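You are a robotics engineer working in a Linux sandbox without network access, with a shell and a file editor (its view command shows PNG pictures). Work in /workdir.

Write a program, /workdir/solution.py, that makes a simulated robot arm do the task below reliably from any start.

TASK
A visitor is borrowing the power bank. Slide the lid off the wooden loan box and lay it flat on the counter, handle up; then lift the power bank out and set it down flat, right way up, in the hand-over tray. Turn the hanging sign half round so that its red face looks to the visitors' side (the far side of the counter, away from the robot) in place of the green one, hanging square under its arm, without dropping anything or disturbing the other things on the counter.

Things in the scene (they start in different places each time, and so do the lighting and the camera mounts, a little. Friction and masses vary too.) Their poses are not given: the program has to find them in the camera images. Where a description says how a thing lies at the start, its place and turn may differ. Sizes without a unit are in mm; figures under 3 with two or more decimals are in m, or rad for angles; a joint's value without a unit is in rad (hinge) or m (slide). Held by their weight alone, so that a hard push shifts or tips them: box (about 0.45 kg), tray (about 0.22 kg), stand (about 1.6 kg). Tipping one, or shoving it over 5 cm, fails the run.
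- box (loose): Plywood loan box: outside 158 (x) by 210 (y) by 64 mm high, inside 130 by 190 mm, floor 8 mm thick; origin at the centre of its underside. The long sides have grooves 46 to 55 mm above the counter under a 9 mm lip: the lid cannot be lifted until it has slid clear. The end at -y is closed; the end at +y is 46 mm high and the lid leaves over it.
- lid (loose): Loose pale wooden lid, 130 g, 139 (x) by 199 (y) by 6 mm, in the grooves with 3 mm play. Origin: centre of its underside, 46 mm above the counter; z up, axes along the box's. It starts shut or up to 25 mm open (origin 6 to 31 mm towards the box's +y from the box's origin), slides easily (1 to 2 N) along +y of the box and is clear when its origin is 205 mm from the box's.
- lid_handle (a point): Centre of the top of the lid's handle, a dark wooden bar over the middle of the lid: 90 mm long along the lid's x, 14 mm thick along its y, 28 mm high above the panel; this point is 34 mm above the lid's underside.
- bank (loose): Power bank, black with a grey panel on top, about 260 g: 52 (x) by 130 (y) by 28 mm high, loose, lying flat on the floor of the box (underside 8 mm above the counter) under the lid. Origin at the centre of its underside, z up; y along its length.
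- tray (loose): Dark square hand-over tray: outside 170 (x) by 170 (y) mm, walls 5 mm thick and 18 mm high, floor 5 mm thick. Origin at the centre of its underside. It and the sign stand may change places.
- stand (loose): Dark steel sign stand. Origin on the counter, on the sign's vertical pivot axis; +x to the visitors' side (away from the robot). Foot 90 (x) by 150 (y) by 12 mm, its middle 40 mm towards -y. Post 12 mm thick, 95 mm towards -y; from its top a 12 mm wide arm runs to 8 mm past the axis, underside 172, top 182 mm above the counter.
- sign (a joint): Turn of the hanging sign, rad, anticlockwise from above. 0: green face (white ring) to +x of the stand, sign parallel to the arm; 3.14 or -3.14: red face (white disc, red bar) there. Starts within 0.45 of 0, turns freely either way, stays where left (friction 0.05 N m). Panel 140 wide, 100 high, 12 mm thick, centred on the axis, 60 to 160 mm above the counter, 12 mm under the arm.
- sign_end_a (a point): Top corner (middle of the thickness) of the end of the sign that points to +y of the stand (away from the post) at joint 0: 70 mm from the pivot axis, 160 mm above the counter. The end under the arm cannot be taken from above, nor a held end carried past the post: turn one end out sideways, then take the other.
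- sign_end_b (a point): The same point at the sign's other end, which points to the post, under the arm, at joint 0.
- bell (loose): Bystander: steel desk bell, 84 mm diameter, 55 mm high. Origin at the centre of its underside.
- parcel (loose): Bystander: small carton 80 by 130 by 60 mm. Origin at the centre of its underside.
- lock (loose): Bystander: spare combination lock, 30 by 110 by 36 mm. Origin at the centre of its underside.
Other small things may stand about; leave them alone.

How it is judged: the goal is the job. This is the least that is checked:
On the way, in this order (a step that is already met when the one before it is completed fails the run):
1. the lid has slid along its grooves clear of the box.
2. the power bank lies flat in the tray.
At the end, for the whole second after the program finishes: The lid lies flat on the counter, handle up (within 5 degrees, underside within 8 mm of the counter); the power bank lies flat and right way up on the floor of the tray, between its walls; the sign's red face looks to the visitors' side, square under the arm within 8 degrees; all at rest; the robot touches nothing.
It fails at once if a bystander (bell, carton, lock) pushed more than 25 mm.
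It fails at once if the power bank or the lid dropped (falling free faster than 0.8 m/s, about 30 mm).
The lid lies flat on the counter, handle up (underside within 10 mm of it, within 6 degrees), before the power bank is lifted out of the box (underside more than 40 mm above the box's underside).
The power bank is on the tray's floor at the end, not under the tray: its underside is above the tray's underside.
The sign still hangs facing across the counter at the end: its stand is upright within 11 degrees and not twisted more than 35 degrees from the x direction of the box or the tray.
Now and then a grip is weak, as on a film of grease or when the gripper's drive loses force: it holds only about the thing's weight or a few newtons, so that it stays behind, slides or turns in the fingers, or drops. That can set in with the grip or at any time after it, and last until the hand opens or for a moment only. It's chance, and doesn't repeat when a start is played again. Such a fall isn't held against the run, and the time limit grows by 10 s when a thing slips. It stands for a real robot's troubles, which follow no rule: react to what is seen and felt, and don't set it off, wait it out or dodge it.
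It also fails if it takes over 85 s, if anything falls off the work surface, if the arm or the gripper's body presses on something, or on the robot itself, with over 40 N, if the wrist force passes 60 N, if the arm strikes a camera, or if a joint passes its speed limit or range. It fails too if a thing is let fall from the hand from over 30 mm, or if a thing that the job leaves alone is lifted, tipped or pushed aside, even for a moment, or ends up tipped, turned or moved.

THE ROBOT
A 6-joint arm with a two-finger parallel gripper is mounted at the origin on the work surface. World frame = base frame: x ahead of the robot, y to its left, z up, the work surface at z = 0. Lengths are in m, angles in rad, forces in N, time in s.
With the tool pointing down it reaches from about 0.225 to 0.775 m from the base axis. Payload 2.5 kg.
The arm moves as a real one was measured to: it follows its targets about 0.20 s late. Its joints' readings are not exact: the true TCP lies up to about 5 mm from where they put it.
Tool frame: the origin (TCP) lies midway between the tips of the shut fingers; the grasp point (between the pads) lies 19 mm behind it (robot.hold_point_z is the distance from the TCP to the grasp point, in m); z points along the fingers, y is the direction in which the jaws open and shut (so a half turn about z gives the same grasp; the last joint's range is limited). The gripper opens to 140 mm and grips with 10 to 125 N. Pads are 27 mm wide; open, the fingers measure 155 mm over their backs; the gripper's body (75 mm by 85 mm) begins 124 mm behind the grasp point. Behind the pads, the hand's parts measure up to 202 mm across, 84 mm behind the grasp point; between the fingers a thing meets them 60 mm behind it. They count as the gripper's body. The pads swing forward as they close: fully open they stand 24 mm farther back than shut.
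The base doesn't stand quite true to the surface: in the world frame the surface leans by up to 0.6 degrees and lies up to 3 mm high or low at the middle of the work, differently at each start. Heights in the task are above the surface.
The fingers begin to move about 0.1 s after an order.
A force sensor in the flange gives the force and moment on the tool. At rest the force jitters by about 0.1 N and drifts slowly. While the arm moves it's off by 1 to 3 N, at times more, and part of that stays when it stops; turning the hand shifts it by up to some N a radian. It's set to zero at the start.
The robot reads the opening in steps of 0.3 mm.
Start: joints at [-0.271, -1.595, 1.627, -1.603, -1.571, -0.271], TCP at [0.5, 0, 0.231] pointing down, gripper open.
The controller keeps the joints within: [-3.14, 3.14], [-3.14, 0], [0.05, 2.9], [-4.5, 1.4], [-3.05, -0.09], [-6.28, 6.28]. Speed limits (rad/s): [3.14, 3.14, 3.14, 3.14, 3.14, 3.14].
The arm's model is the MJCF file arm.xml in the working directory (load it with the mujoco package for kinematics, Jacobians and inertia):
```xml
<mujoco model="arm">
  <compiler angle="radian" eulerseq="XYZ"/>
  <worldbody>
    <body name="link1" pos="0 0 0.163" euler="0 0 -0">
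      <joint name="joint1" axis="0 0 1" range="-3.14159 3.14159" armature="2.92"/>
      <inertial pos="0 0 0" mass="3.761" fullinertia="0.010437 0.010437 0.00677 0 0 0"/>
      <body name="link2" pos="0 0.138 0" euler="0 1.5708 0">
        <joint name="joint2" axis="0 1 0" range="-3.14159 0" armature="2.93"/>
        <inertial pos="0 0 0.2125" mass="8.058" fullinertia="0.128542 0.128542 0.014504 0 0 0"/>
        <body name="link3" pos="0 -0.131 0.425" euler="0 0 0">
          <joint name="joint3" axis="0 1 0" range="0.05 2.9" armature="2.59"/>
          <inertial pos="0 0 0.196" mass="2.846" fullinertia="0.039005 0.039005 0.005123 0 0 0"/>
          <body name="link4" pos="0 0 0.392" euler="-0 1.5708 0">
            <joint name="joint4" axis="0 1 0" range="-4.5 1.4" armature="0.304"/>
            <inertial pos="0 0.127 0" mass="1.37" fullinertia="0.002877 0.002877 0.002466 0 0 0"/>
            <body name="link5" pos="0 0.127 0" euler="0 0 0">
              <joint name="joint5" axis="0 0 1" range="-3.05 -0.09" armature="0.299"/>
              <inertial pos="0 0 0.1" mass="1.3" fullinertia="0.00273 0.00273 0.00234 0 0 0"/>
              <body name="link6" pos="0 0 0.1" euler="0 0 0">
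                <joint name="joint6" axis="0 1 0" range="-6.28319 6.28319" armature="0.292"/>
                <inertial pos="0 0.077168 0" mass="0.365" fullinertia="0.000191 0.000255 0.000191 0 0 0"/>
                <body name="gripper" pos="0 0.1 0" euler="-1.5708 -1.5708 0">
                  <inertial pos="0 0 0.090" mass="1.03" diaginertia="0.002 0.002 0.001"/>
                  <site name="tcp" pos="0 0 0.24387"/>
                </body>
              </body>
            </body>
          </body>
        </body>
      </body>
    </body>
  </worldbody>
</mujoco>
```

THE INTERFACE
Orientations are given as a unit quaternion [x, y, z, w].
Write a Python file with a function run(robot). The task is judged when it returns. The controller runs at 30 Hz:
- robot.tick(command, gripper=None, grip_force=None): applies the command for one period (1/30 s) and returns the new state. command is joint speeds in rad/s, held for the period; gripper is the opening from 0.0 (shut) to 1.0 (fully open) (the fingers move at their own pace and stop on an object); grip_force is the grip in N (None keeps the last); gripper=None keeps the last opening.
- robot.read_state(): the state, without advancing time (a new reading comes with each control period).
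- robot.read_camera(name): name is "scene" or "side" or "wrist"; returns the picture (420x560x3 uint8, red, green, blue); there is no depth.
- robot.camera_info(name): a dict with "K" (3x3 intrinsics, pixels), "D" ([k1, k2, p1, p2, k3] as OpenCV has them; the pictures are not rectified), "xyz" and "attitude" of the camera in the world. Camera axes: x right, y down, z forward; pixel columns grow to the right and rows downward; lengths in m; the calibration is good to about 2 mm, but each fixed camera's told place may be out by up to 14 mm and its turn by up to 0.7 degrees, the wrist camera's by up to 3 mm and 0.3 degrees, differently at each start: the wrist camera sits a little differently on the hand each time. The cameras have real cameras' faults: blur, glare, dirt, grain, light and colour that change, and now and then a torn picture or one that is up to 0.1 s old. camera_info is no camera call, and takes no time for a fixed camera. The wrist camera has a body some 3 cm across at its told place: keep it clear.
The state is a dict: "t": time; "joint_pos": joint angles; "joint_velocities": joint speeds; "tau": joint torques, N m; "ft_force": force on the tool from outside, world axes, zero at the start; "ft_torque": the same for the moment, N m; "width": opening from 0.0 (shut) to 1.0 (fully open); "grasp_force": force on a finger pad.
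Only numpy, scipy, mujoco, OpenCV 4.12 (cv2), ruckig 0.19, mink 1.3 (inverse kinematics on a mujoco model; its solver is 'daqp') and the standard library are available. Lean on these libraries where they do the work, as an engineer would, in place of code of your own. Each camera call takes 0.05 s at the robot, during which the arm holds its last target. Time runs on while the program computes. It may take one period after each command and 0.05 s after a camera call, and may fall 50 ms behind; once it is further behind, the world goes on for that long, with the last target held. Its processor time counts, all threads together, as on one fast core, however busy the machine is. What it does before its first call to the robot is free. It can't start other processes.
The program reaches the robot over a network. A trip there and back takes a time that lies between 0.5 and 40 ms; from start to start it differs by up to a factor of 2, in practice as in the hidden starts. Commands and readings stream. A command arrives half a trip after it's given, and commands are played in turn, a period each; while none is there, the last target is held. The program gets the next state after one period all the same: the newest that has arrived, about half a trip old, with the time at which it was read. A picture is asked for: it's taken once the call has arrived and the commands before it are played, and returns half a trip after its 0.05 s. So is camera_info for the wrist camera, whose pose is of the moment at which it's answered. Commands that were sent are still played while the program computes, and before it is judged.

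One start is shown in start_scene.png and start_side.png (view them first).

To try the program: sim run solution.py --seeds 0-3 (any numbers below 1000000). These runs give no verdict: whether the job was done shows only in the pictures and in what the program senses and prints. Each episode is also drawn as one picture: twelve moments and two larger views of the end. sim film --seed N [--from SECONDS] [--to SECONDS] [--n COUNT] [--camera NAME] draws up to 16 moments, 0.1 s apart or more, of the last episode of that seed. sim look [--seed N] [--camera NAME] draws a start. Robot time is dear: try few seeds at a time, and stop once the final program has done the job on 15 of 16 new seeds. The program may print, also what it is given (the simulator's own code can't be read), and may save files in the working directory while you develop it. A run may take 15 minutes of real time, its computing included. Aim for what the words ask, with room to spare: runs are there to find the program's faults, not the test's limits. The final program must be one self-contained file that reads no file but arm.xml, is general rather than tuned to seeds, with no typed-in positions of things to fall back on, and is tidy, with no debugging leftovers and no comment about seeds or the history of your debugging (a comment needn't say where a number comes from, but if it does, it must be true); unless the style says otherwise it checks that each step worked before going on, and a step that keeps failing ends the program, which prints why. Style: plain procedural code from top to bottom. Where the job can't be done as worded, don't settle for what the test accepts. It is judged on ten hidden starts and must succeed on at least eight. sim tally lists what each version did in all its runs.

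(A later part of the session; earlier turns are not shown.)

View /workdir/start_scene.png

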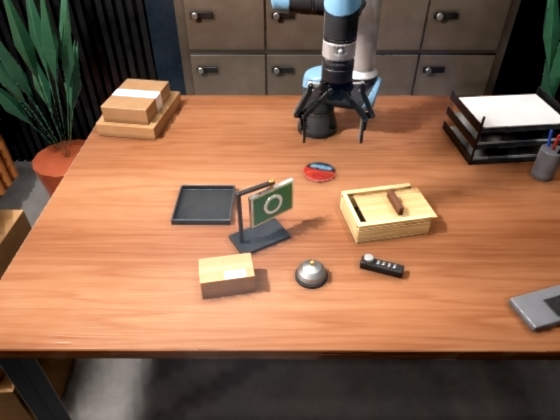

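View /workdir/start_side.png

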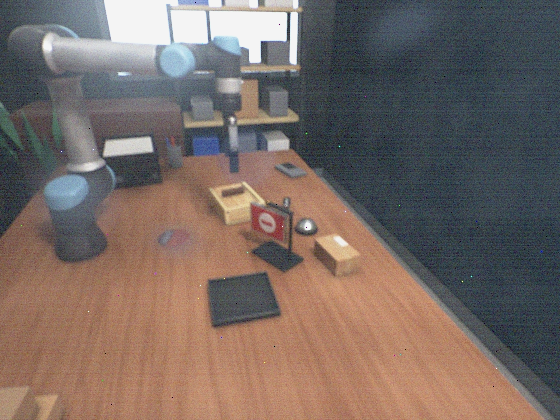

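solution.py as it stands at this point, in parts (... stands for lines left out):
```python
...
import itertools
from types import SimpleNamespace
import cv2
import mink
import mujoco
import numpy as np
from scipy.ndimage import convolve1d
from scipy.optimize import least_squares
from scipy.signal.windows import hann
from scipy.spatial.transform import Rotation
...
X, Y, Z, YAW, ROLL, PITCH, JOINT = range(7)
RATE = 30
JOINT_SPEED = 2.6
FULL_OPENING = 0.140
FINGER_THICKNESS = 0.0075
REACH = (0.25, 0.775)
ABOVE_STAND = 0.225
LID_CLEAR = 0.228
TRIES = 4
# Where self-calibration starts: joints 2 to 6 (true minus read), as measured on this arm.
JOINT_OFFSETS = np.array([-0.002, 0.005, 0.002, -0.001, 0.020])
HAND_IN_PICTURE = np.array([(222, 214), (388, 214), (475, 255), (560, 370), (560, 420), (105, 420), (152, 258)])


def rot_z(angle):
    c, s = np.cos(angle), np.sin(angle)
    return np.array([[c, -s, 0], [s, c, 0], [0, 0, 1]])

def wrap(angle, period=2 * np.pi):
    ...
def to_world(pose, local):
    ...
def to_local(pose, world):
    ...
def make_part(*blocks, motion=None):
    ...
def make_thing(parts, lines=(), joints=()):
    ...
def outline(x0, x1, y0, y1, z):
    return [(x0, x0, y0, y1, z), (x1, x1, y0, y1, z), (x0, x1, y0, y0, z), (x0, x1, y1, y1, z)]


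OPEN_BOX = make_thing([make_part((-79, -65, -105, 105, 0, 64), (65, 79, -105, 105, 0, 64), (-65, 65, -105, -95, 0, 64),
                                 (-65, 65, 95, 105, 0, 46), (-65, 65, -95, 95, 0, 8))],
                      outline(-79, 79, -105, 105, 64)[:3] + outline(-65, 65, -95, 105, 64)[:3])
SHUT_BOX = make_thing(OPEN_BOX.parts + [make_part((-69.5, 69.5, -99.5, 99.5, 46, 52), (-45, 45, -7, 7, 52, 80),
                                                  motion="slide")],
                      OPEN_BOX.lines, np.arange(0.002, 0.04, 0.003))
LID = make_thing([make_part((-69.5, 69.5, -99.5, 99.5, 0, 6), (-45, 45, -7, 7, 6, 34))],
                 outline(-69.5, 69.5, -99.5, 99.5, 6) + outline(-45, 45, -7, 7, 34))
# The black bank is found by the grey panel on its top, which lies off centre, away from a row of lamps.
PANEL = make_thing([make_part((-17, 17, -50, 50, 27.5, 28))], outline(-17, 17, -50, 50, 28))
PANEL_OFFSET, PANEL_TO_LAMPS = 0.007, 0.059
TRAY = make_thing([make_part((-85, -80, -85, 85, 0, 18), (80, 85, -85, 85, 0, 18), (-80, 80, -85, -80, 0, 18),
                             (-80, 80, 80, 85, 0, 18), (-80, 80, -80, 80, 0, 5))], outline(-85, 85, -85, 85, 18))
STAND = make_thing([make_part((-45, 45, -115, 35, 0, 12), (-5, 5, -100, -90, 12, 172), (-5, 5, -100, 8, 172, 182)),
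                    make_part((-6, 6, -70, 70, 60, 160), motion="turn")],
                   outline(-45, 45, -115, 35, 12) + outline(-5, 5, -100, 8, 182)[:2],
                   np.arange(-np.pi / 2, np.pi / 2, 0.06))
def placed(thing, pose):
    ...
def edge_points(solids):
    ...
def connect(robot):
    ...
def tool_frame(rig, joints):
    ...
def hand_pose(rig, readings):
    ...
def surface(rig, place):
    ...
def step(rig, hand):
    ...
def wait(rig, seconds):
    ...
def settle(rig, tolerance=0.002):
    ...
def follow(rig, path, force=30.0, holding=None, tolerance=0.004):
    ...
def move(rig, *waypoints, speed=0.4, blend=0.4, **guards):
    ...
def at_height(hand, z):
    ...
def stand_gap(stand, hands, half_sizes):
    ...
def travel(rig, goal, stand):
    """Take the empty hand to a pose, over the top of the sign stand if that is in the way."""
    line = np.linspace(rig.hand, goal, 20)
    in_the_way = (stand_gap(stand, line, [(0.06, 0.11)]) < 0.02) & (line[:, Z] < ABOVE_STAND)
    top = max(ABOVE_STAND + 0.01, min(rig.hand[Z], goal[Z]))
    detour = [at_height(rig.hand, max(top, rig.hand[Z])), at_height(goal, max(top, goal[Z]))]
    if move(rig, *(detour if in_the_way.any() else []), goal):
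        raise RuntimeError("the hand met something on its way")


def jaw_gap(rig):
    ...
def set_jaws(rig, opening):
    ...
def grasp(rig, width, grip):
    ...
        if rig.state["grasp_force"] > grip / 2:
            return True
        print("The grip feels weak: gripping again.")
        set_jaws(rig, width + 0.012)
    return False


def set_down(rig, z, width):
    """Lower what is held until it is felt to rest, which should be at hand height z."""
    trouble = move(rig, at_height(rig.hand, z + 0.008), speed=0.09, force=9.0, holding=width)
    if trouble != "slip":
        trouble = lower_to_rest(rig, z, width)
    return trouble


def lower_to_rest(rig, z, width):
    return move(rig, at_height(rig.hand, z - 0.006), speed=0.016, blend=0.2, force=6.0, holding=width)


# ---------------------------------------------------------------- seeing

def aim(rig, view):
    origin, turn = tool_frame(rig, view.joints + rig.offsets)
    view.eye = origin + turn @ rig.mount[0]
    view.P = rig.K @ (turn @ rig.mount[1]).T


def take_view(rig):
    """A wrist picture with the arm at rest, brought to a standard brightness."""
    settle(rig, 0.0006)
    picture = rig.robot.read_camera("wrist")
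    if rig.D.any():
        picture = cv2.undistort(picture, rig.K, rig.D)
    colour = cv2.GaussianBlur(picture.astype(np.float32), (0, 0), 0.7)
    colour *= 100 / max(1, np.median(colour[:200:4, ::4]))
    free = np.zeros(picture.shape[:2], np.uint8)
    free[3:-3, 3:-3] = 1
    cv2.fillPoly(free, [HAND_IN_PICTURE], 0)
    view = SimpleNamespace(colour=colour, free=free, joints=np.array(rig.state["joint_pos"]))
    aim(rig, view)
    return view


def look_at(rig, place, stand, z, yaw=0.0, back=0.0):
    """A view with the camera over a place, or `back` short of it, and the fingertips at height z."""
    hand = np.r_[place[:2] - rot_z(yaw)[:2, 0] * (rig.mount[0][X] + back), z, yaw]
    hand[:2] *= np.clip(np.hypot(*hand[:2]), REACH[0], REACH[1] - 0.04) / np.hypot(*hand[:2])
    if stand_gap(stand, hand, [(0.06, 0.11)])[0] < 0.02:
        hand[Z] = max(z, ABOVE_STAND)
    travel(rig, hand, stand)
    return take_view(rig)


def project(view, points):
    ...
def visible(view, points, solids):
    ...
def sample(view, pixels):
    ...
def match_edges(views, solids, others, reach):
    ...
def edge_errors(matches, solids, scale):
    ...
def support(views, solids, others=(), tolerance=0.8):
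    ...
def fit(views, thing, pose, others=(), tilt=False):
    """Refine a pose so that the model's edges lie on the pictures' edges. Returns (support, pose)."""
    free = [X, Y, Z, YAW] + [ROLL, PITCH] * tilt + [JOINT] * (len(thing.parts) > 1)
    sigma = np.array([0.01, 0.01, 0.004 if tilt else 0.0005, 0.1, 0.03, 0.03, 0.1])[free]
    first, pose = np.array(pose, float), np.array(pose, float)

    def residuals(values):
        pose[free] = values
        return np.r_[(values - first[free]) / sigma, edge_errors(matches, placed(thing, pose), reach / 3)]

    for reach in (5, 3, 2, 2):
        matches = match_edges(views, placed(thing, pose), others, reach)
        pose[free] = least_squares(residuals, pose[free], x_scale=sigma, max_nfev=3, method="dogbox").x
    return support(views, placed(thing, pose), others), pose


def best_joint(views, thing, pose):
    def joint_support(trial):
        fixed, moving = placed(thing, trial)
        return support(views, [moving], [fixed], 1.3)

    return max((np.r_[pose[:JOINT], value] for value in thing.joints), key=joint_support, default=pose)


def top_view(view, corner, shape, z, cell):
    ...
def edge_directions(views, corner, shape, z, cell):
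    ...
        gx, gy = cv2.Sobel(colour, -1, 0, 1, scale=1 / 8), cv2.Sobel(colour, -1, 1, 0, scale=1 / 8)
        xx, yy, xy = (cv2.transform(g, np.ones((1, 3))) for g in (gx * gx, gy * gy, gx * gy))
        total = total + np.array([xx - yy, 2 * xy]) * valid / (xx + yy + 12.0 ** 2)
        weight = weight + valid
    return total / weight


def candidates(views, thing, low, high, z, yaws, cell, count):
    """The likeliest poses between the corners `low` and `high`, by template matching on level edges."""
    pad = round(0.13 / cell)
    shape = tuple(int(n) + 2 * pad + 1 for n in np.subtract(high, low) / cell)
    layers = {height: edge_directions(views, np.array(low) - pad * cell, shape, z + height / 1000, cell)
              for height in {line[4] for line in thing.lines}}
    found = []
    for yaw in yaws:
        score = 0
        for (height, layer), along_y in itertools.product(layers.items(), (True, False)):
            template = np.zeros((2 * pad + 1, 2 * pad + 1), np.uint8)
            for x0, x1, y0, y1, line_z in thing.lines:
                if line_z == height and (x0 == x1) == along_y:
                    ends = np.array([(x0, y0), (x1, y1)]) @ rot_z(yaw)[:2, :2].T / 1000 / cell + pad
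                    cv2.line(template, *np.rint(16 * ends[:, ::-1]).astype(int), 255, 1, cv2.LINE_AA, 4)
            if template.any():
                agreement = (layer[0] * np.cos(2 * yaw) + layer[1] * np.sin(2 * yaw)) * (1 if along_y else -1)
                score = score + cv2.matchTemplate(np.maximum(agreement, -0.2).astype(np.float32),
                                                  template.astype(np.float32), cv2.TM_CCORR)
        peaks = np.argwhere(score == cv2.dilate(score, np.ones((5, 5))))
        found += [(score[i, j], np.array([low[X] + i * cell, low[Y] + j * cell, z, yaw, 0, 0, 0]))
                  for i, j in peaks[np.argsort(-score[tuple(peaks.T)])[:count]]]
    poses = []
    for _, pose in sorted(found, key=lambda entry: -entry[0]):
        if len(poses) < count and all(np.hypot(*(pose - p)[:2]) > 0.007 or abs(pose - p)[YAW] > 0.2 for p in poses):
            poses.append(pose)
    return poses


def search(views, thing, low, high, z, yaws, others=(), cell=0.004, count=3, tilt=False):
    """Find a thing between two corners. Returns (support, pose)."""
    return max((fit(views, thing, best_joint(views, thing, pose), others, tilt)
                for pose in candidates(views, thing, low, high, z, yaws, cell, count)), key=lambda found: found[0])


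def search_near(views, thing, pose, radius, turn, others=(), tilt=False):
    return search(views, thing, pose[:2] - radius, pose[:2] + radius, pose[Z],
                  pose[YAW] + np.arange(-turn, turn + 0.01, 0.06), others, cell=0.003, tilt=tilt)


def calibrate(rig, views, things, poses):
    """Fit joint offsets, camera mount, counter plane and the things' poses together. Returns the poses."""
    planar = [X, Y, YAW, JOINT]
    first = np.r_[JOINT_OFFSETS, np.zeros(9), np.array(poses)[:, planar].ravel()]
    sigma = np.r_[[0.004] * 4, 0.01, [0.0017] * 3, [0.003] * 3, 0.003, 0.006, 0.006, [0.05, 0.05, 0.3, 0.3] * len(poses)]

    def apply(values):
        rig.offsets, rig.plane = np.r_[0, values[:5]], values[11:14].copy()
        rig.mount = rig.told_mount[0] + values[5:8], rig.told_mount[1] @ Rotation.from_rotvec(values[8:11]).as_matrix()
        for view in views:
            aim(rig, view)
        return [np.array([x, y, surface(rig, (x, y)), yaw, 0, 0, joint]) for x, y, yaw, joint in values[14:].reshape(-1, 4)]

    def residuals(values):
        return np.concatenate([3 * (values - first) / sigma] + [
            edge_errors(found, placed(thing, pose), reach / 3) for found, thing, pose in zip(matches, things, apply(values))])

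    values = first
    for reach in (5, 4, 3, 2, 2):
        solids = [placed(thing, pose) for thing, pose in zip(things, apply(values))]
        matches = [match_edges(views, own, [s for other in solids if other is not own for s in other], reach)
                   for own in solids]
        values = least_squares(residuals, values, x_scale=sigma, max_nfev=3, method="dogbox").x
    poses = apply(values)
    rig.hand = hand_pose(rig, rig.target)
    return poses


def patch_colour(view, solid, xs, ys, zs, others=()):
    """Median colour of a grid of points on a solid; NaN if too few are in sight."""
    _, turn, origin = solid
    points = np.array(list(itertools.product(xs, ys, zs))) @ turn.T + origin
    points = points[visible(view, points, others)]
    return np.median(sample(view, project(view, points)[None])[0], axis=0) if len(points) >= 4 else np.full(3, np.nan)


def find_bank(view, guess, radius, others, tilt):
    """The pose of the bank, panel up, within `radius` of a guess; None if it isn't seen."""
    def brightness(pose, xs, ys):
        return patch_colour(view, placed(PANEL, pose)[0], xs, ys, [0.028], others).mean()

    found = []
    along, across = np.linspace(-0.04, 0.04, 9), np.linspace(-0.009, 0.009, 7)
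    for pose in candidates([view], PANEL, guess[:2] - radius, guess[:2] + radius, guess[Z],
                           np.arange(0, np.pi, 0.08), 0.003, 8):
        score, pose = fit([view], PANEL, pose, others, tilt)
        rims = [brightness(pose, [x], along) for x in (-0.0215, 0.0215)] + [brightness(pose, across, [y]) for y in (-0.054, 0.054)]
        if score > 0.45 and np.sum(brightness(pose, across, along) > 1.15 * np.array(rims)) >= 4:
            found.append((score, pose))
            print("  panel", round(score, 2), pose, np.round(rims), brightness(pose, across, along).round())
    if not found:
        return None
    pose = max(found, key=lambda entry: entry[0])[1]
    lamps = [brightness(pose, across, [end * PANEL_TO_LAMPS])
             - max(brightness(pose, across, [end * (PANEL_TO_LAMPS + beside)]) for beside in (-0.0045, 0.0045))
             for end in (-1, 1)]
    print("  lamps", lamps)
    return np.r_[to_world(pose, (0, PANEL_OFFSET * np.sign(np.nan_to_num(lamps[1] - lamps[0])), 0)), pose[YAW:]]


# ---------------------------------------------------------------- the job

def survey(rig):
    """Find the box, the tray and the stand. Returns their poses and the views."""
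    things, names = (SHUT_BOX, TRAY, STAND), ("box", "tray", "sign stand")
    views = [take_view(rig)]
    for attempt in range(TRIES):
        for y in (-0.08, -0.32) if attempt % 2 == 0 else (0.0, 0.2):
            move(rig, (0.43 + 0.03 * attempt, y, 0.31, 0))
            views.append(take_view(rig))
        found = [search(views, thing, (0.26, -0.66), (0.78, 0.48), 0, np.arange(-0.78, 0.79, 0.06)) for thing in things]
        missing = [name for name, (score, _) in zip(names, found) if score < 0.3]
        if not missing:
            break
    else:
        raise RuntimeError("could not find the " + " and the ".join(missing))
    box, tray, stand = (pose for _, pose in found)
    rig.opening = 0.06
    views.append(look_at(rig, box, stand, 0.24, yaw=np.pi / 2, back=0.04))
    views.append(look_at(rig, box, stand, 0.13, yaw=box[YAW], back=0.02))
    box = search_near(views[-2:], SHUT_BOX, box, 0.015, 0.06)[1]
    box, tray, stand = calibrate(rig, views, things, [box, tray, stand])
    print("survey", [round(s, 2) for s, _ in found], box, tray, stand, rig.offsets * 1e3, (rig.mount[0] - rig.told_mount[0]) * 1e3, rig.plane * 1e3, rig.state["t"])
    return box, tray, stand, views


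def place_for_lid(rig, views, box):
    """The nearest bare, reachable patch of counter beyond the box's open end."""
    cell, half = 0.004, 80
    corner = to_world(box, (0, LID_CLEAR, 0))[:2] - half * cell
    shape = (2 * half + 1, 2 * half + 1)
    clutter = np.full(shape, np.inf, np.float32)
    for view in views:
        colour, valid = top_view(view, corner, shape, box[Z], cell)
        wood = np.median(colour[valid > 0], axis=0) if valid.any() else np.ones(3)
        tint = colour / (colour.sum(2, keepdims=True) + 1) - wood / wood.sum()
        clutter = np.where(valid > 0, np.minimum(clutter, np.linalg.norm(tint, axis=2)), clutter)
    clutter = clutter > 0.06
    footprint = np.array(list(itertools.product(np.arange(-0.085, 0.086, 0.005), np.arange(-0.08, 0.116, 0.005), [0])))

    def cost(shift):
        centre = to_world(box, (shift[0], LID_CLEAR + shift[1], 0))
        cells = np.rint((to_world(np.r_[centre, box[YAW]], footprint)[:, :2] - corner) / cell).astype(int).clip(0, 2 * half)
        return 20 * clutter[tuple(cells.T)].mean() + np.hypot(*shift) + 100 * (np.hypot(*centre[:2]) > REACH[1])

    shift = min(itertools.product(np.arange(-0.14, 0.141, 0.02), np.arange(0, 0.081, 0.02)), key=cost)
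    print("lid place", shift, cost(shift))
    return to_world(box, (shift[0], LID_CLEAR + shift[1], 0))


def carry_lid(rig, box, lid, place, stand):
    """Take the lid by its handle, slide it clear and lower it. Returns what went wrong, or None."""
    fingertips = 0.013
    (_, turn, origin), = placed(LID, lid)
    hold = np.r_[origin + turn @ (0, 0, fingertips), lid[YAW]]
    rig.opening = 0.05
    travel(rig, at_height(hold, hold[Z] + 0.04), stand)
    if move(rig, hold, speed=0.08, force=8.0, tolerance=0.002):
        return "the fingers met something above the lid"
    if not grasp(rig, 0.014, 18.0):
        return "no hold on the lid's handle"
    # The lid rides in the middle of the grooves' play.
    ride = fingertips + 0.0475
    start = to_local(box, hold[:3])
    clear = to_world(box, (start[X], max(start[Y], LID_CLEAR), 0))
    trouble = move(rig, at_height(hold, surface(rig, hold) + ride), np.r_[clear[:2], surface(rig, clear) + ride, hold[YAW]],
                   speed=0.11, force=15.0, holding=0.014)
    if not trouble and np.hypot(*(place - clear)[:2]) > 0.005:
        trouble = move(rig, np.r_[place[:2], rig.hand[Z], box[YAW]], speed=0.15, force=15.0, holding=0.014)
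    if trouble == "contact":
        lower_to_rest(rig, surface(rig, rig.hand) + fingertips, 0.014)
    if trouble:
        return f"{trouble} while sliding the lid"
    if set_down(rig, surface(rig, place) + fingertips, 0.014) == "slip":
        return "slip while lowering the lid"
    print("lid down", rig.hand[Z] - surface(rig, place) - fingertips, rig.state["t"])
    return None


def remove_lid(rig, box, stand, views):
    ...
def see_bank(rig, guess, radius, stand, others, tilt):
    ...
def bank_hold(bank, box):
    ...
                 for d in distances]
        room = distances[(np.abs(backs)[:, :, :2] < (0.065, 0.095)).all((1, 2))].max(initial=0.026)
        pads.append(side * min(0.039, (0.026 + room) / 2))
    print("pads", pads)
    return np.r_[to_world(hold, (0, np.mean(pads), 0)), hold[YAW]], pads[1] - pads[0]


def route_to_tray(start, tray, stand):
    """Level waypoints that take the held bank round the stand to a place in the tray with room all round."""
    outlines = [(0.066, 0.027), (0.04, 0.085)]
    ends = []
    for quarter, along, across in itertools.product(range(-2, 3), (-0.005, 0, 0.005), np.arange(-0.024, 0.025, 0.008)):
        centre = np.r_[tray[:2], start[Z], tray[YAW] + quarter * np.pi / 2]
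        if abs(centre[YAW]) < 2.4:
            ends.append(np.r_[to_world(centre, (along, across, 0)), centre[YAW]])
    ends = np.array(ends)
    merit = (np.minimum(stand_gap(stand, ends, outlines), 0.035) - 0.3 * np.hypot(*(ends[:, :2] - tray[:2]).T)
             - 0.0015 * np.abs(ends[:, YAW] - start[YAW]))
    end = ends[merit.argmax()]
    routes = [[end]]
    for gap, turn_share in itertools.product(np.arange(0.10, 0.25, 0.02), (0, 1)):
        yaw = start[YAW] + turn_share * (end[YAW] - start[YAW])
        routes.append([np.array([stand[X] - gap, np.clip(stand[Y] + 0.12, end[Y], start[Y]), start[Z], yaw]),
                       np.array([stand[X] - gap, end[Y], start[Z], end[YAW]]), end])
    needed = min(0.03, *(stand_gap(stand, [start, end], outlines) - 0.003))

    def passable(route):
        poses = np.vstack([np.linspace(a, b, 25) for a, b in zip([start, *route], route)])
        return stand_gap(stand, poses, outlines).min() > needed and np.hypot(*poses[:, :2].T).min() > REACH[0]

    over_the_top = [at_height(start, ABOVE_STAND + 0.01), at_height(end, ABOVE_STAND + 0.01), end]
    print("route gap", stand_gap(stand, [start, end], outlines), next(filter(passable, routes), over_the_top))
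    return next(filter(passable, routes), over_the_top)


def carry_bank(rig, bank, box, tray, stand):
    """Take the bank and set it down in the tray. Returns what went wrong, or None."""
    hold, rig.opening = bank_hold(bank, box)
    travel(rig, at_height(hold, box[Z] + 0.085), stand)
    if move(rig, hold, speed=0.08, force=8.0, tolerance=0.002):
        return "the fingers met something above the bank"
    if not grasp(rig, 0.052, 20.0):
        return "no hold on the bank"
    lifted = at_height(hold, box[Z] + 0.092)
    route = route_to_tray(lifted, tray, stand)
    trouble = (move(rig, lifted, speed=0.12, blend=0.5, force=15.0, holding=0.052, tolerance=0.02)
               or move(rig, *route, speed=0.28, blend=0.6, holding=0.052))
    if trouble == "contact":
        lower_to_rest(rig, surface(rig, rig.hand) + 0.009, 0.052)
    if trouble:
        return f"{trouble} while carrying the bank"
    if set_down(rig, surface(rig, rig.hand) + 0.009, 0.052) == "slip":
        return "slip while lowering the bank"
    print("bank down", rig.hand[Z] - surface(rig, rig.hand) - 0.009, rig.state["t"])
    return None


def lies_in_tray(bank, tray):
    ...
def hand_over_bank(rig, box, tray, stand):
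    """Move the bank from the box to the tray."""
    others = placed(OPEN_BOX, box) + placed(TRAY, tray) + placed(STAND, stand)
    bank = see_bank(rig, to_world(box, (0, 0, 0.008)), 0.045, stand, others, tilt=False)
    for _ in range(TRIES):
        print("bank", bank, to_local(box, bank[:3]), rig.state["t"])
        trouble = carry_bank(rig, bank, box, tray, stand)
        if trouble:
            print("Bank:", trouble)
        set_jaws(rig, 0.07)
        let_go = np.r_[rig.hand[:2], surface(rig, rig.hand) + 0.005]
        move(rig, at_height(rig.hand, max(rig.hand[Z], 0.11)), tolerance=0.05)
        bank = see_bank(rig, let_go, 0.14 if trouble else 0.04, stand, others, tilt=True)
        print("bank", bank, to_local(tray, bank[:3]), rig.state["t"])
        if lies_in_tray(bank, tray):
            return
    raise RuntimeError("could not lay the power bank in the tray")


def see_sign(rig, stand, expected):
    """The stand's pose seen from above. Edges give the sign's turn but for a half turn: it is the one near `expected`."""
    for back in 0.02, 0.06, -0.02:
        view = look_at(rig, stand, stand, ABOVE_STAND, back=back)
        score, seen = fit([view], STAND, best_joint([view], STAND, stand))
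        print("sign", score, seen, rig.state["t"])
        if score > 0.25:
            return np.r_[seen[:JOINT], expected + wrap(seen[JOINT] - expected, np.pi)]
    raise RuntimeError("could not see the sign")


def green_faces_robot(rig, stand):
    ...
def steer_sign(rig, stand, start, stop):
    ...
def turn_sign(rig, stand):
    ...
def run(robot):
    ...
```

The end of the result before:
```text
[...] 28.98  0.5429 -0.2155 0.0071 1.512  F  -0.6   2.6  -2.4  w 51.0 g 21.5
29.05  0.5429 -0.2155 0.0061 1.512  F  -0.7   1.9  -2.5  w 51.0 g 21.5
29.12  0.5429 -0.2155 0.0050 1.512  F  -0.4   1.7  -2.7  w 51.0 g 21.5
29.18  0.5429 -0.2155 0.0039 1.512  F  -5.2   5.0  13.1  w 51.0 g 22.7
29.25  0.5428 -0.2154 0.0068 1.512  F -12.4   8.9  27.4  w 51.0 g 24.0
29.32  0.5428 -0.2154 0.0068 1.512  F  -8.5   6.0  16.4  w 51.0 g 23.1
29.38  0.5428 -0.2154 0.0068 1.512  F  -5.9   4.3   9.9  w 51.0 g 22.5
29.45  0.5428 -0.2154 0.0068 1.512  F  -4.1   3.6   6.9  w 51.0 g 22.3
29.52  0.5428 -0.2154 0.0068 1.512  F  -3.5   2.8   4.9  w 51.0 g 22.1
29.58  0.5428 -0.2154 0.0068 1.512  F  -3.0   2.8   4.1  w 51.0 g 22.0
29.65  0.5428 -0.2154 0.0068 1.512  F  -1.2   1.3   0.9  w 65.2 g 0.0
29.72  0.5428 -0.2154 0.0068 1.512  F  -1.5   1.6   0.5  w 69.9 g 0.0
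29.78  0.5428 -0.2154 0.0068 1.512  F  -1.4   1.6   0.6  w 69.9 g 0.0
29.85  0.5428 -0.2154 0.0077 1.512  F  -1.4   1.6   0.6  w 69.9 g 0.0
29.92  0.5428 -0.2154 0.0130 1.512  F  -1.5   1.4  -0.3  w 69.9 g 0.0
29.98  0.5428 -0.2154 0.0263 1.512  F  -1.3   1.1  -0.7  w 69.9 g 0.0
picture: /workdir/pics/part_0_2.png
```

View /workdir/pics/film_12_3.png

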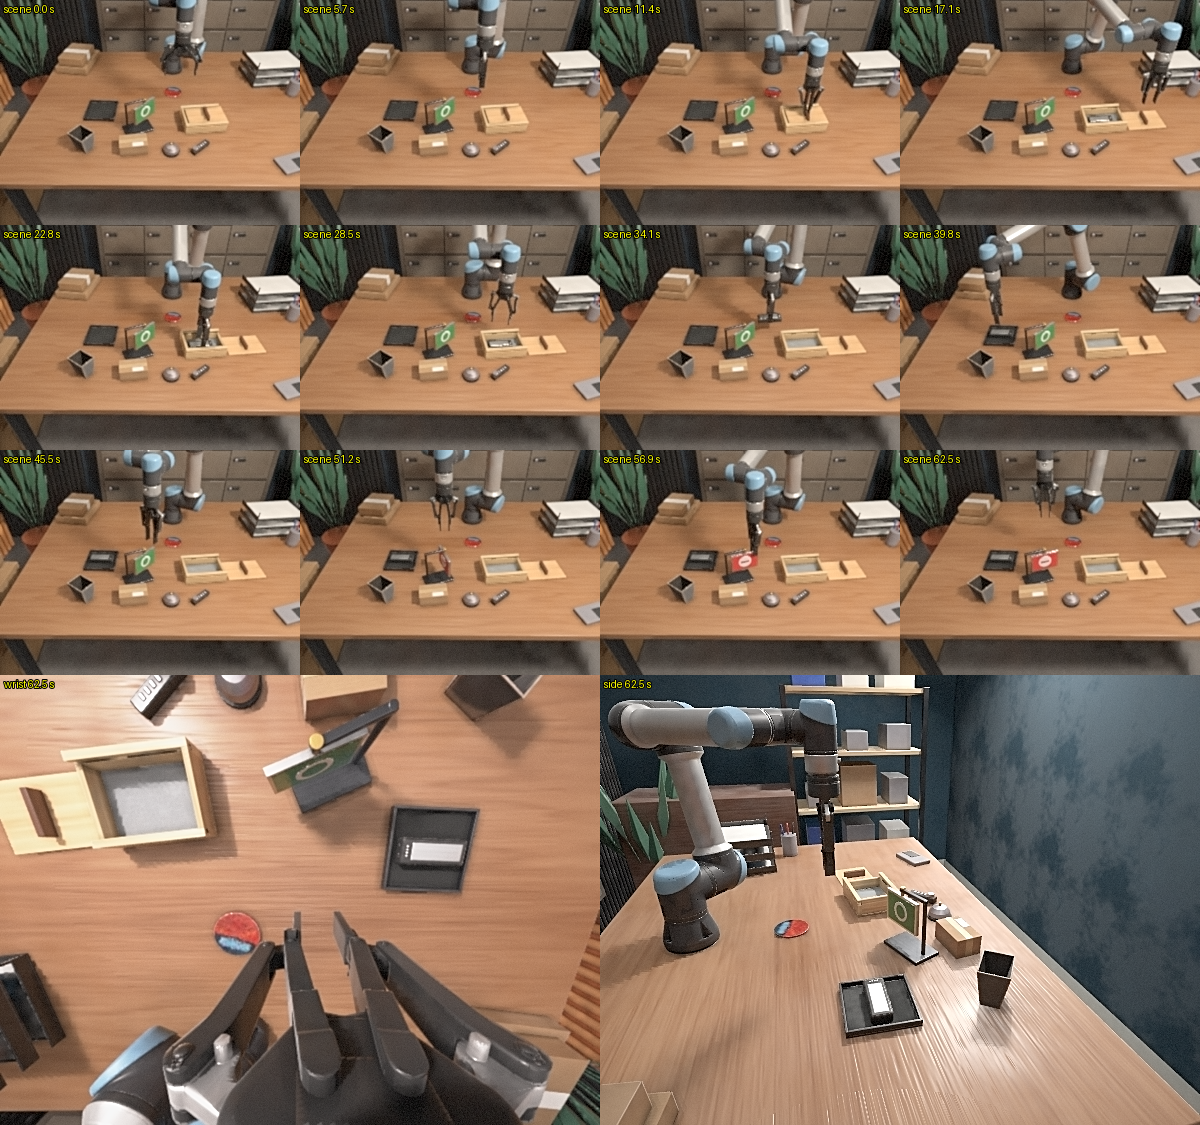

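```bash
cd /workdir; python - <<'E'
s=open('solution.py').read()
def rep(a,b):
    global s
    assert s.count(a)==1,a
    s=s.replace(a,b)
def between(a,b,new):
    global s
    i=s.index(a);j=s.index(b,i)
    s=s[:i]+new+s[j:]
rep('''# The black bank is found by the grey panel on its top, which lies off centre, away from a row of lamps.
PANEL = make_thing([make_part((-17, 17, -50, 50, 27.5, 28))], outline(-17, 17, -50, 50, 28))''',
'''# The black bank is found by the grey panel on its top, which lies off centre, away from a row of lamps.
# The bank's pose is that of the middle of its top.
PANEL = make_thing([make_part((-17, 17, -50, 50, -0.5, 0))], outline(-17, 17, -50, 50, 0))''')
rep('''LID_CLEAR = 0.228
''','''LID_CLEAR = 0.228
HANDLE_WIDTH = 0.014
BANK_WIDTH, BANK_HEIGHT = 0.052, 0.028
BOX_FLOOR, TRAY_FLOOR, GROOVE_HEIGHT = 0.008, 0.005, 0.046
''')
between('def set_down','# ---------------------------------------------------------------- seeing','''def lower_to_rest(rig, z, width):
    """Creep down until what is held is felt to rest, at most to a little below hand height z."""
    return move(rig, at_height(rig.hand, z - 0.008), speed=0.011, blend=0.2, force=5.0, holding=width)


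def set_down(rig, z, width):
    """Put down what is held, which should rest at hand height z. False if it slipped out on the way."""
    trouble = move(rig, at_height(rig.hand, z + 0.007), speed=0.07, force=9.0, holding=width)
    if trouble == "contact":
        # It hangs low or askew: a light grip lets it right itself as it lands.
        rig.grip = 10.0
    return trouble != "slip" and lower_to_rest(rig, z, width) != "slip"


''')
rep('''    """A wrist picture with the arm at rest, brought to a standard brightness."""
    settle(rig, 0.0006)
    picture = rig.robot.read_camera("wrist")
''','''    """The median of three wrist pictures with the arm at rest, brought to a standard brightness."""
    settle(rig, 0.001)
    a, b, c = (rig.robot.read_camera("wrist") for _ in range(3))
    picture = np.clip(a, np.minimum(b, c), np.maximum(b, c))
    step(rig, rig.hand)
''')
rep("0.004 if tilt else 0.0005, 0.1, 0.03, 0.03, 0.1]","0.01 if tilt else 0.0005, 0.1, 0.1, 0.1, 0.1]")
rep('''def candidates(views, thing, low, high, z, yaws, cell, count):
    """The likeliest poses between the corners `low` and `high`, by template matching on level edges."""''',
'''def candidates(views, thing, low, high, z, yaws, cell, count, taken=()):
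    """The likeliest poses between the corners `low` and `high`, away from those `taken`, by template matching."""''')
rep('''        peaks = np.argwhere(score == cv2.dilate(score, np.ones((5, 5))))
''','''        peaks = np.argwhere(score == cv2.dilate(score, np.ones((5, 5))))
        for other in taken:
            peaks = peaks[np.hypot(*(low + peaks * cell - other[:2]).T) > 0.11]
''')
between('def search(','def calibrate','''def search(views, thing, low, high, z, yaws, taken=()):
    """Find a level thing between two corners. Returns (support, pose)."""
    return best_of(fit(views, thing, best_joint(views, thing, pose))
                   for pose in candidates(views, thing, low, high, z, yaws, 0.004, 4, taken))


def search_near(views, thing, pose, radius):
    return search(views, thing, pose[:2] - radius, pose[:2] + radius, pose[Z], pose[YAW] + np.linspace(-0.12, 0.12, 5))


''')
rep('''def best_joint(''','''def best_of(fits):
    return max(fits, key=lambda found: found[0], default=(0.0, None))


def best_joint(''')
between('def find_bank','# ---------------------------------------------------------------- the job','''def fits_near(views, thing, guess, radius, yaws, leans, others, tilt=True):
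    """Fits of a loose thing near a guess, begun from each (rise, roll) in `leans`."""
    for rise, roll in leans:
        for pose in candidates(views, thing, guess[:2] - radius, guess[:2] + radius, guess[Z] + rise, yaws, 0.003, 6):
            pose[ROLL] = roll
            yield fit(views, thing, pose, others, tilt)


def find_bank(views, guess, radius, others, fallen):
    """The pose of the bank, panel up, within `radius` of a guess; None if it isn't seen."""
    along, across = np.linspace(-0.04, 0.04, 9), np.linspace(-0.009, 0.009, 7)

    def brightness(pose, xs, ys):
        return patch_colour(views[-1], placed(PANEL, pose)[0], xs, ys, [0], others).mean()

    def has_dark_rim(pose):
        rims = ([brightness(pose, [x], along) for x in (-0.0215, 0.0215)]
                + [brightness(pose, across, [y]) for y in (-0.054, 0.054)])
        return brightness(pose, across, along) > 1.15 * np.max(rims)

    leans = [(0, 0), (0.012, 0), (0.03, -0.45), (0.03, 0.45)] if fallen else [(0, 0)]
    score, pose = best_of(found for found in fits_near(views, PANEL, guess, radius, np.arange(0, np.pi, 0.08), leans, others, fallen)
                          if has_dark_rim(found[1]))
    print("  panel", score, pose)
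    if score < 0.55:
        return None
    lamps = [brightness(pose, across, [end * PANEL_TO_LAMPS])
             - max(brightness(pose, across, [end * (PANEL_TO_LAMPS + beside)]) for beside in (-0.0045, 0.0045))
             for end in (-1, 1)]
    print("  lamps", lamps)
    (_, turn, origin), = placed(PANEL, pose)
    return np.r_[origin + turn[:, 1] * PANEL_OFFSET * np.sign(np.nan_to_num(lamps[1] - lamps[0])), pose[YAW:]]


''')
between('def survey','def place_for_lid','''def survey(rig):
    """Find the box, the tray and the stand, calibrating the arm on them. Returns their poses and the views."""
    things = {"box": SHUT_BOX, "tray": TRAY, "sign stand": STAND}
    views = [take_view(rig)]
    for attempt in range(TRIES):
        for y in (-0.08, -0.32) if attempt % 2 == 0 else (0.0, 0.2):
            move(rig, (0.43 + 0.03 * attempt, y, 0.31, 0))
            views.append(take_view(rig))
        found = {}
        for name, thing in things.items():
            score, pose = search(views, thing, (0.26, -0.66), (0.78, 0.48), 0, np.arange(-0.78, 0.79, 0.06), found.values())
            print(name, round(score, 2), end=" ")
            if score > 0.33:
                found[name] = pose
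        if len(found) == len(things):
            break
    else:
        raise RuntimeError("could not find the " + " or the ".join(name for name in things if name not in found))
    box, tray, stand = found.values()
    rig.opening = 0.06
    views.append(look_at(rig, box, stand, 0.24, yaw=np.pi / 2, back=0.04))
    views.append(look_at(rig, box, stand, 0.13, yaw=box[YAW], back=0.02))
    score, box = search_near(views[-2:], SHUT_BOX, box, 0.018)
    if score < 0.4:
        raise RuntimeError("the box was not seen again from close by")
    box, tray, stand = calibrate(rig, views, list(things.values()), [box, tray, stand])
    print("survey", round(score, 2), box, tray, stand, rig.offsets * 1e3, (rig.mount[0] - rig.told_mount[0]) * 1e3, rig.plane * 1e3, rig.state["t"])
    return box, tray, stand, views


''')
between('def carry_lid','def route_to_tray','''def reach_down(rig, hold, stand, wary):
    """Bring the open fingers down to a hold, creeping the last of the way if `wary`. False if they meet something."""
    travel(rig, at_height(hold, max(hold[Z] + 0.04, surface(rig, hold) + 0.085)), stand)
    if wary and move(rig, at_height(hold, hold[Z] + 0.022), speed=0.08, force=8.0):
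        return False
    return not move(rig, hold, speed=0.014 if wary else 0.08, force=8.0, tolerance=0.002)


def carry_lid(rig, box, lid, place, stand, wary):
    """Take the lid by its handle, slide it clear and lower it. Returns what went wrong, or None."""
    fingertips = 0.013 + 0.033 * np.hypot(lid[ROLL], lid[PITCH])
    (_, turn, origin), = placed(LID, lid)
    hold = np.r_[origin + turn[:, 2] * fingertips, lid[YAW]]
    rig.opening = 0.05
    if not reach_down(rig, hold, stand, wary):
        return "the fingers met something above it"
    if not grasp(rig, HANDLE_WIDTH, 18.0):
        return "no hold on its handle"
    # The lid rides in the middle of the grooves' play.
    ride = fingertips + GROOVE_HEIGHT + 0.0015
    start = to_local(box, hold[:3])
    clear = to_world(box, (start[X], max(start[Y], LID_CLEAR), 0))
    trouble = move(rig, at_height(hold, surface(rig, hold) + ride), np.r_[clear[:2], surface(rig, clear) + ride, hold[YAW]],
                   speed=0.11, force=15.0, holding=HANDLE_WIDTH)
    if not trouble and np.hypot(*(place - clear)[:2]) > 0.005:
        trouble = move(rig, np.r_[place[:2], rig.hand[Z], box[YAW]], speed=0.15, force=15.0, holding=HANDLE_WIDTH)
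    if trouble == "contact":
        lower_to_rest(rig, surface(rig, rig.hand) + fingertips, HANDLE_WIDTH)
    if trouble:
        return f"{trouble} while sliding it"
    if not set_down(rig, surface(rig, place) + fingertips, HANDLE_WIDTH):
        return "slip while lowering it"
    print("lid down", rig.hand[Z] - surface(rig, place) - fingertips, rig.state["t"])
    return None


def see_lid(rig, guess, box, stand):
    """The poses of the lid (on the counter, leaning on the box or still in it) and of the box."""
    views = []
    for attempt in range(TRIES):
        views += [look_at(rig, place, stand, 0.12 + 0.04 * attempt, back=0.02) for place in (guess, box)]
        box_score, seen_box = search_near(views, OPEN_BOX, box, 0.03)
        lid_score, lid = best_of(fits_near(views, LID, guess, 0.05, box[YAW] + np.arange(-0.36, 0.37, 0.06),
                                           [(0, 0), (GROOVE_HEIGHT / 2, -0.23), (GROOVE_HEIGHT, 0)], placed(OPEN_BOX, seen_box)))
        print("lid", lid_score, lid, box_score, seen_box, rig.state["t"])
        if min(box_score, lid_score) > 0.33:
            return lid, seen_box
    raise RuntimeError("lost sight of the lid or the box")


def remove_lid(rig, box, stand, views):
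    """Lay the lid on the counter. Returns the box's pose afterwards."""
    place = place_for_lid(rig, views, box)
    lid = np.r_[to_world(box, (0, box[JOINT], GROOVE_HEIGHT)), box[YAW], 0, 0, 0]
    for attempt in range(TRIES):
        trouble = carry_lid(rig, box, lid, place, stand, wary=attempt > 0)
        if trouble:
            print(f"Lid: {trouble}.")
        set_jaws(rig, 0.05)
        let_go = np.r_[rig.hand[:2], surface(rig, rig.hand)]
        move(rig, at_height(rig.hand, 0.12), tolerance=0.03)
        lid, box = see_lid(rig, let_go, box, stand)
        if lid[Z] - surface(rig, lid) < 0.007 and np.hypot(lid[ROLL], lid[PITCH]) < 0.07:
            return box
    raise RuntimeError("could not lay the lid flat on the counter")


def see_bank(rig, guess, radius, stand, others, fallen=False):
    """Look for the bank, from more sides if need be. One that has fallen may lean, which takes two views to see."""
    views = []
    for z, yaw, back in (0.12, 0.0, 0.02), (0.15, 0.6, 0.09), (0.24, -0.6, 0.06), (0.24, 0.0, -0.03):
        views.append(look_at(rig, guess, stand, z, yaw, back))
        if len(views) > 1 or not fallen:
            bank = find_bank(views[-2:], guess, radius, others, fallen or len(views) > 1)
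            if bank is not None:
                return bank
    raise RuntimeError("could not see the power bank lying right way up")


def top_under(points, solids):
    """For each point (x, y), the height of the highest solid there, the hanging ones included."""
    top = np.full(len(points), -np.inf)
    for part, turn, origin in solids:
        local = ((points - origin[:2]) @ turn[:2, :2])[:, None]
        inside = ((local > part.low[:, :2]) & (local < part.high[:, :2])).all(2)
        top = np.maximum(top, np.where(inside, origin[Z] + part.high[:, Z], -np.inf).max(1))
    return top


def bank_hold(rig, bank, others):
    """The hand pose and the opening with which to take the bank, as low as leaves both fingers room beside it."""
    (_, turn, origin), = placed(PANEL, bank)
    middle = np.r_[origin - turn[:, 2] * BANK_HEIGHT / 2, wrap(bank[YAW] + np.pi / 2, np.pi)]
    distances = np.arange(0.029, 0.061, 0.001)
    floors = []
    for side in -1, 1:
        beside = [top_under(to_world(middle, [(x, side * d, 0) for d in distances])[:, :2], others) for x in (-0.016, 0, 0.016)]
        floors.append(np.maximum.accumulate(np.max(beside, axis=0)).clip(surface(rig, middle)))
    for z in middle[Z] + np.arange(-0.008, 0.0081, 0.002):
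        rooms = [distances[floor < z - 0.005].max(initial=0) - FINGER_THICKNESS - BANK_WIDTH / 2 for floor in floors]
        if min(rooms) > 0.005:
            right, left = (BANK_WIDTH + np.array(rooms)) / 2
            print("pads", right, left, z - middle[Z])
            return np.r_[to_world(middle, (0, (left - right) / 2, z - middle[Z])), middle[YAW]], left + right
    raise RuntimeError("no room for the fingers beside the power bank")


''')
between('def carry_bank','def see_sign','''def carry_bank(rig, bank, tray, stand, others, wary):
    """Take the bank and set it down in the tray. Returns what went wrong, or None."""
    hold, rig.opening = bank_hold(rig, bank, others)
    fingertips = hold[Z] - bank[Z] + BANK_HEIGHT
    if stand_gap(stand, hold, HAND_WITH_BANK[1:])[0] < 0.003:
        raise RuntimeError("the power bank lies too close under the sign to be taken")
    if not reach_down(rig, hold, stand, wary):
        return "the fingers met something above it"
    if not grasp(rig, BANK_WIDTH, 20.0):
        return "no hold on it"
    lifted = at_height(hold, surface(rig, hold) + 0.088 + fingertips + 0.065 * abs(bank[ROLL]))
    trouble = (move(rig, lifted, speed=0.12, blend=0.5, force=15.0, holding=BANK_WIDTH, tolerance=0.02)
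               or move(rig, *route_to_tray(lifted, tray, stand), speed=0.28, blend=0.6, holding=BANK_WIDTH))
    if trouble == "contact":
        lower_to_rest(rig, surface(rig, rig.hand) + fingertips, BANK_WIDTH)
    if trouble:
        return f"{trouble} while carrying it"
    if not set_down(rig, tray[Z] + TRAY_FLOOR + fingertips, BANK_WIDTH):
        return "slip while lowering it"
    print("bank down", rig.hand[Z] - tray[Z] - TRAY_FLOOR - fingertips, rig.state["t"])
    return None


def lies_in_tray(bank, tray):
    corners = to_local(tray, to_world(bank, list(itertools.product((-0.026, 0.026), (-0.065, 0.065), [-BANK_HEIGHT]))))
    return (np.abs(corners[:, :2]).max() < 0.081 and corners[0, Z] < TRAY_FLOOR + 0.006
            and np.hypot(bank[ROLL], bank[PITCH]) < 0.07)


def hand_over_bank(rig, box, tray, stand):
    """Move the bank from the box to the tray."""
    others = placed(OPEN_BOX, box) + placed(TRAY, tray) + placed(STAND, stand)
    bank = see_bank(rig, to_world(box, (0, 0, BOX_FLOOR + BANK_HEIGHT)), 0.045, stand, others)
    for attempt in range(TRIES):
        print("bank", bank, to_local(box, bank[:3]), rig.state["t"])
        trouble = carry_bank(rig, bank, tray, stand, others, wary=attempt > 0)
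        if trouble:
            print(f"Power bank: {trouble}.")
        set_jaws(rig, 0.07)
        let_go = np.r_[rig.hand[:2], surface(rig, rig.hand) + TRAY_FLOOR + BANK_HEIGHT]
        move(rig, at_height(rig.hand, max(rig.hand[Z], 0.12)), tolerance=0.03)
        bank = see_bank(rig, let_go, 0.15 if trouble else 0.04, stand, others, fallen=bool(trouble))
        print("bank", bank, to_local(tray, bank[:3]), rig.state["t"])
        if lies_in_tray(bank, tray):
            return
    raise RuntimeError("could not lay the power bank in the tray")


''')
rep('''    outlines = [(0.066, 0.027), (0.04, 0.085)]
''','')
s=s.replace("outlines)","HAND_WITH_BANK)").replace("[(0.06, 0.11)]","OPEN_HAND")
rep('''TRIES = 4
''','''TRIES = 4
# Half sizes, along the tool's x and y, of rectangles that cover the hand as seen from above.
OPEN_HAND = [(0.06, 0.11)]
HAND_WITH_BANK = [(0.066, 0.027), (0.04, 0.085)]
''')
open('solution.py','w').write(s)
E
cat > dev/fault.py <<'E'
# development test of the recovery paths: deliberately leave the lid and the bank leaning on the box
import sys,numpy as np
W={}
exec(open('dev/wrap.py').read(),W)
G=W['G'];cl,cb=G['carry_lid'],G['carry_bank'];keep={}
def carry_lid(rig,box,lid,place,stand,wary):
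    keep['box']=box
    if wary: return cl(rig,box,lid,place,stand,wary)
    hold=np.r_[lid[:3]+(0,0,.013),lid[3]];rig.opening=.05
    G['reach_down'](rig,hold,stand,False);G['grasp'](rig,.014,12.)
    P=lambda y,z:np.r_[G['to_world'](box,(0,y,z+.013)),box[3]]
    G['move'](rig,P(box[6],.0475),P(.203,.0475),speed=.11)
    rig.grip=10.
    G['move'](rig,P(.203,.034),speed=.011,force=12.)
    return 'test'
def carry_bank(rig,bank,tray,stand,others,wary):
    if wary: return cb(rig,bank,tray,stand,others,wary)
    box=keep['box']
    hold,rig.opening=G['bank_hold'](rig,bank,others)
    G['reach_down'](rig,hold,stand,False);G['grasp'](rig,.052,10.)
    P=lambda y,z:np.r_[G['to_world'](box,(0,y,z+.006)),hold[3]]
    G['move'](rig,G['at_height'](hold,.09),speed=.1);G['move'](rig,P(-.05,.08),speed=.1)
    G['move'](rig,P(-.05,.042),speed=.015,force=14.)
    return 'test'
G['carry_lid'],G['carry_bank']=carry_lid,carry_bank
run=W['run']
E
sim run dev/fault.py --seeds 6
```

```text
seed 6: ran (82.17 s, 2.88 s of it while the program computed)
  peaks (forces smoothed over 0.04 s; joint_speed as a share of its limit): {'wrist_N': 16.85, 'joint_speed': 0.61}
  printed:
    tag 18675695
    box 0.65 tray 0.38 sign stand 0.4 survey 0.68 [0.4821 0.1901 0.0033 0.0344 0.     0.     0.0221] [ 0.4577 -0.0675  0.003  -0.0081  0.      0.      0.    ] [ 0.5666 -0.3117  0.0026  0.0528  0.      0.     -0.2274] [ 0.     -1.3955  5.7106  0.517  -1.3571 20.9672] [ 0.305  -1.0179  0.974 ] [ 3.033  -0.37    1.4565] 8.725
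    lid place (np.float64(0.0), np.float64(0.0)) 0.0
    Lid: test.
    lid 0.7301123774109414 [ 0.4759  0.3903  0.0268  0.0315 -0.2349  0.0098  0.    ] 0.6437233246366412 [0.482  0.1899 0.0034 0.0345 0.     0.     0.    ] 19.225
    lid down 0.0013243763097307466 27.575
    lid 0.794720252151307 [0.4753 0.4175 0.0034 0.0323 0.0024 0.0084 0.    ] 0.6553570732598555 [0.4819 0.1899 0.0035 0.0341 0.     0.     0.    ] 31.55
      panel 0.8632206958285065 [0.4858 0.1721 0.0395 0.09   0.     0.     0.    ]
      lamps [np.float32(-1.3538818), np.float32(73.73624)]
    bank [0.4852 0.1791 0.0395 0.09   0.     0.     0.    ] [ 0.0029 -0.0109  0.036 ] 32.1667
    pads 0.039250000000000014 0.039250000000000014 -0.008
    Power bank: test.
      panel 0.31612944495942863 [ 0.4861  0.1267  0.0736  0.2016  0.2657 -0.0505  0.    ]
      panel 0.5616538629513766 [ 0.483   0.1439  0.074   0.1635 -0.2741  0.025   0.    ]
      lamps [np.float32(-1.328865), np.float32(-15.781883)]
    bank [ 0.4841  0.1373  0.0759  0.1635 -0.2741  0.025   0.    ] [0.0247 0.205  0.0729] 48.1333
    bank [ 0.4841  0.1373  0.0759  0.1635 -0.2741  0.025   0.    ] [ 0.0003 -0.0526  0.0724] 48.1333
    pads 0.039250000000000014 0.039250000000000014 -0.008
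    route gap [0.3197 0.1382] [array([ 0.4577, -0.0675,  0.1156, -1.5789])]
    bank down 0.033236543581341954 58.3667
      panel 0.8574770277689026 [ 0.4556 -0.0823  0.036   3.0847  0.      0.      0.    ]
      lamps [np.float32(44.920815), np.float32(-26.53004)]
    bank [ 0.456  -0.0753  0.036   3.0847  0.      0.      0.    ] [-0.0017 -0.0078  0.033 ] 61.3917
    sign 0.5817951445954104 [ 0.5682 -0.3113  0.0025  0.0352  0.      0.     -0.3372] 63.2333
    sign 0.5280567620104847 [ 0.5677 -0.3116  0.0025  0.0382  0.      0.     -1.5786] 71.2833
    sign 0.4974157879351253 [ 0.5679 -0.3111  0.0024  0.034   0.      0.      0.017 ] 79.5667
    face [69.4049 85.8668 65.9587] [130.3017 102.1753  77.6464] (np.float64(0.48318440623130693), array([ 0.5675, -0.3112,  0.0024,  0.051 ,  0.    ,  0.    , -3.1396]))
    Done at 80.8 s.
seed 6 drawn, picture: /workdir/pics/film_13_6.png
1 run
```

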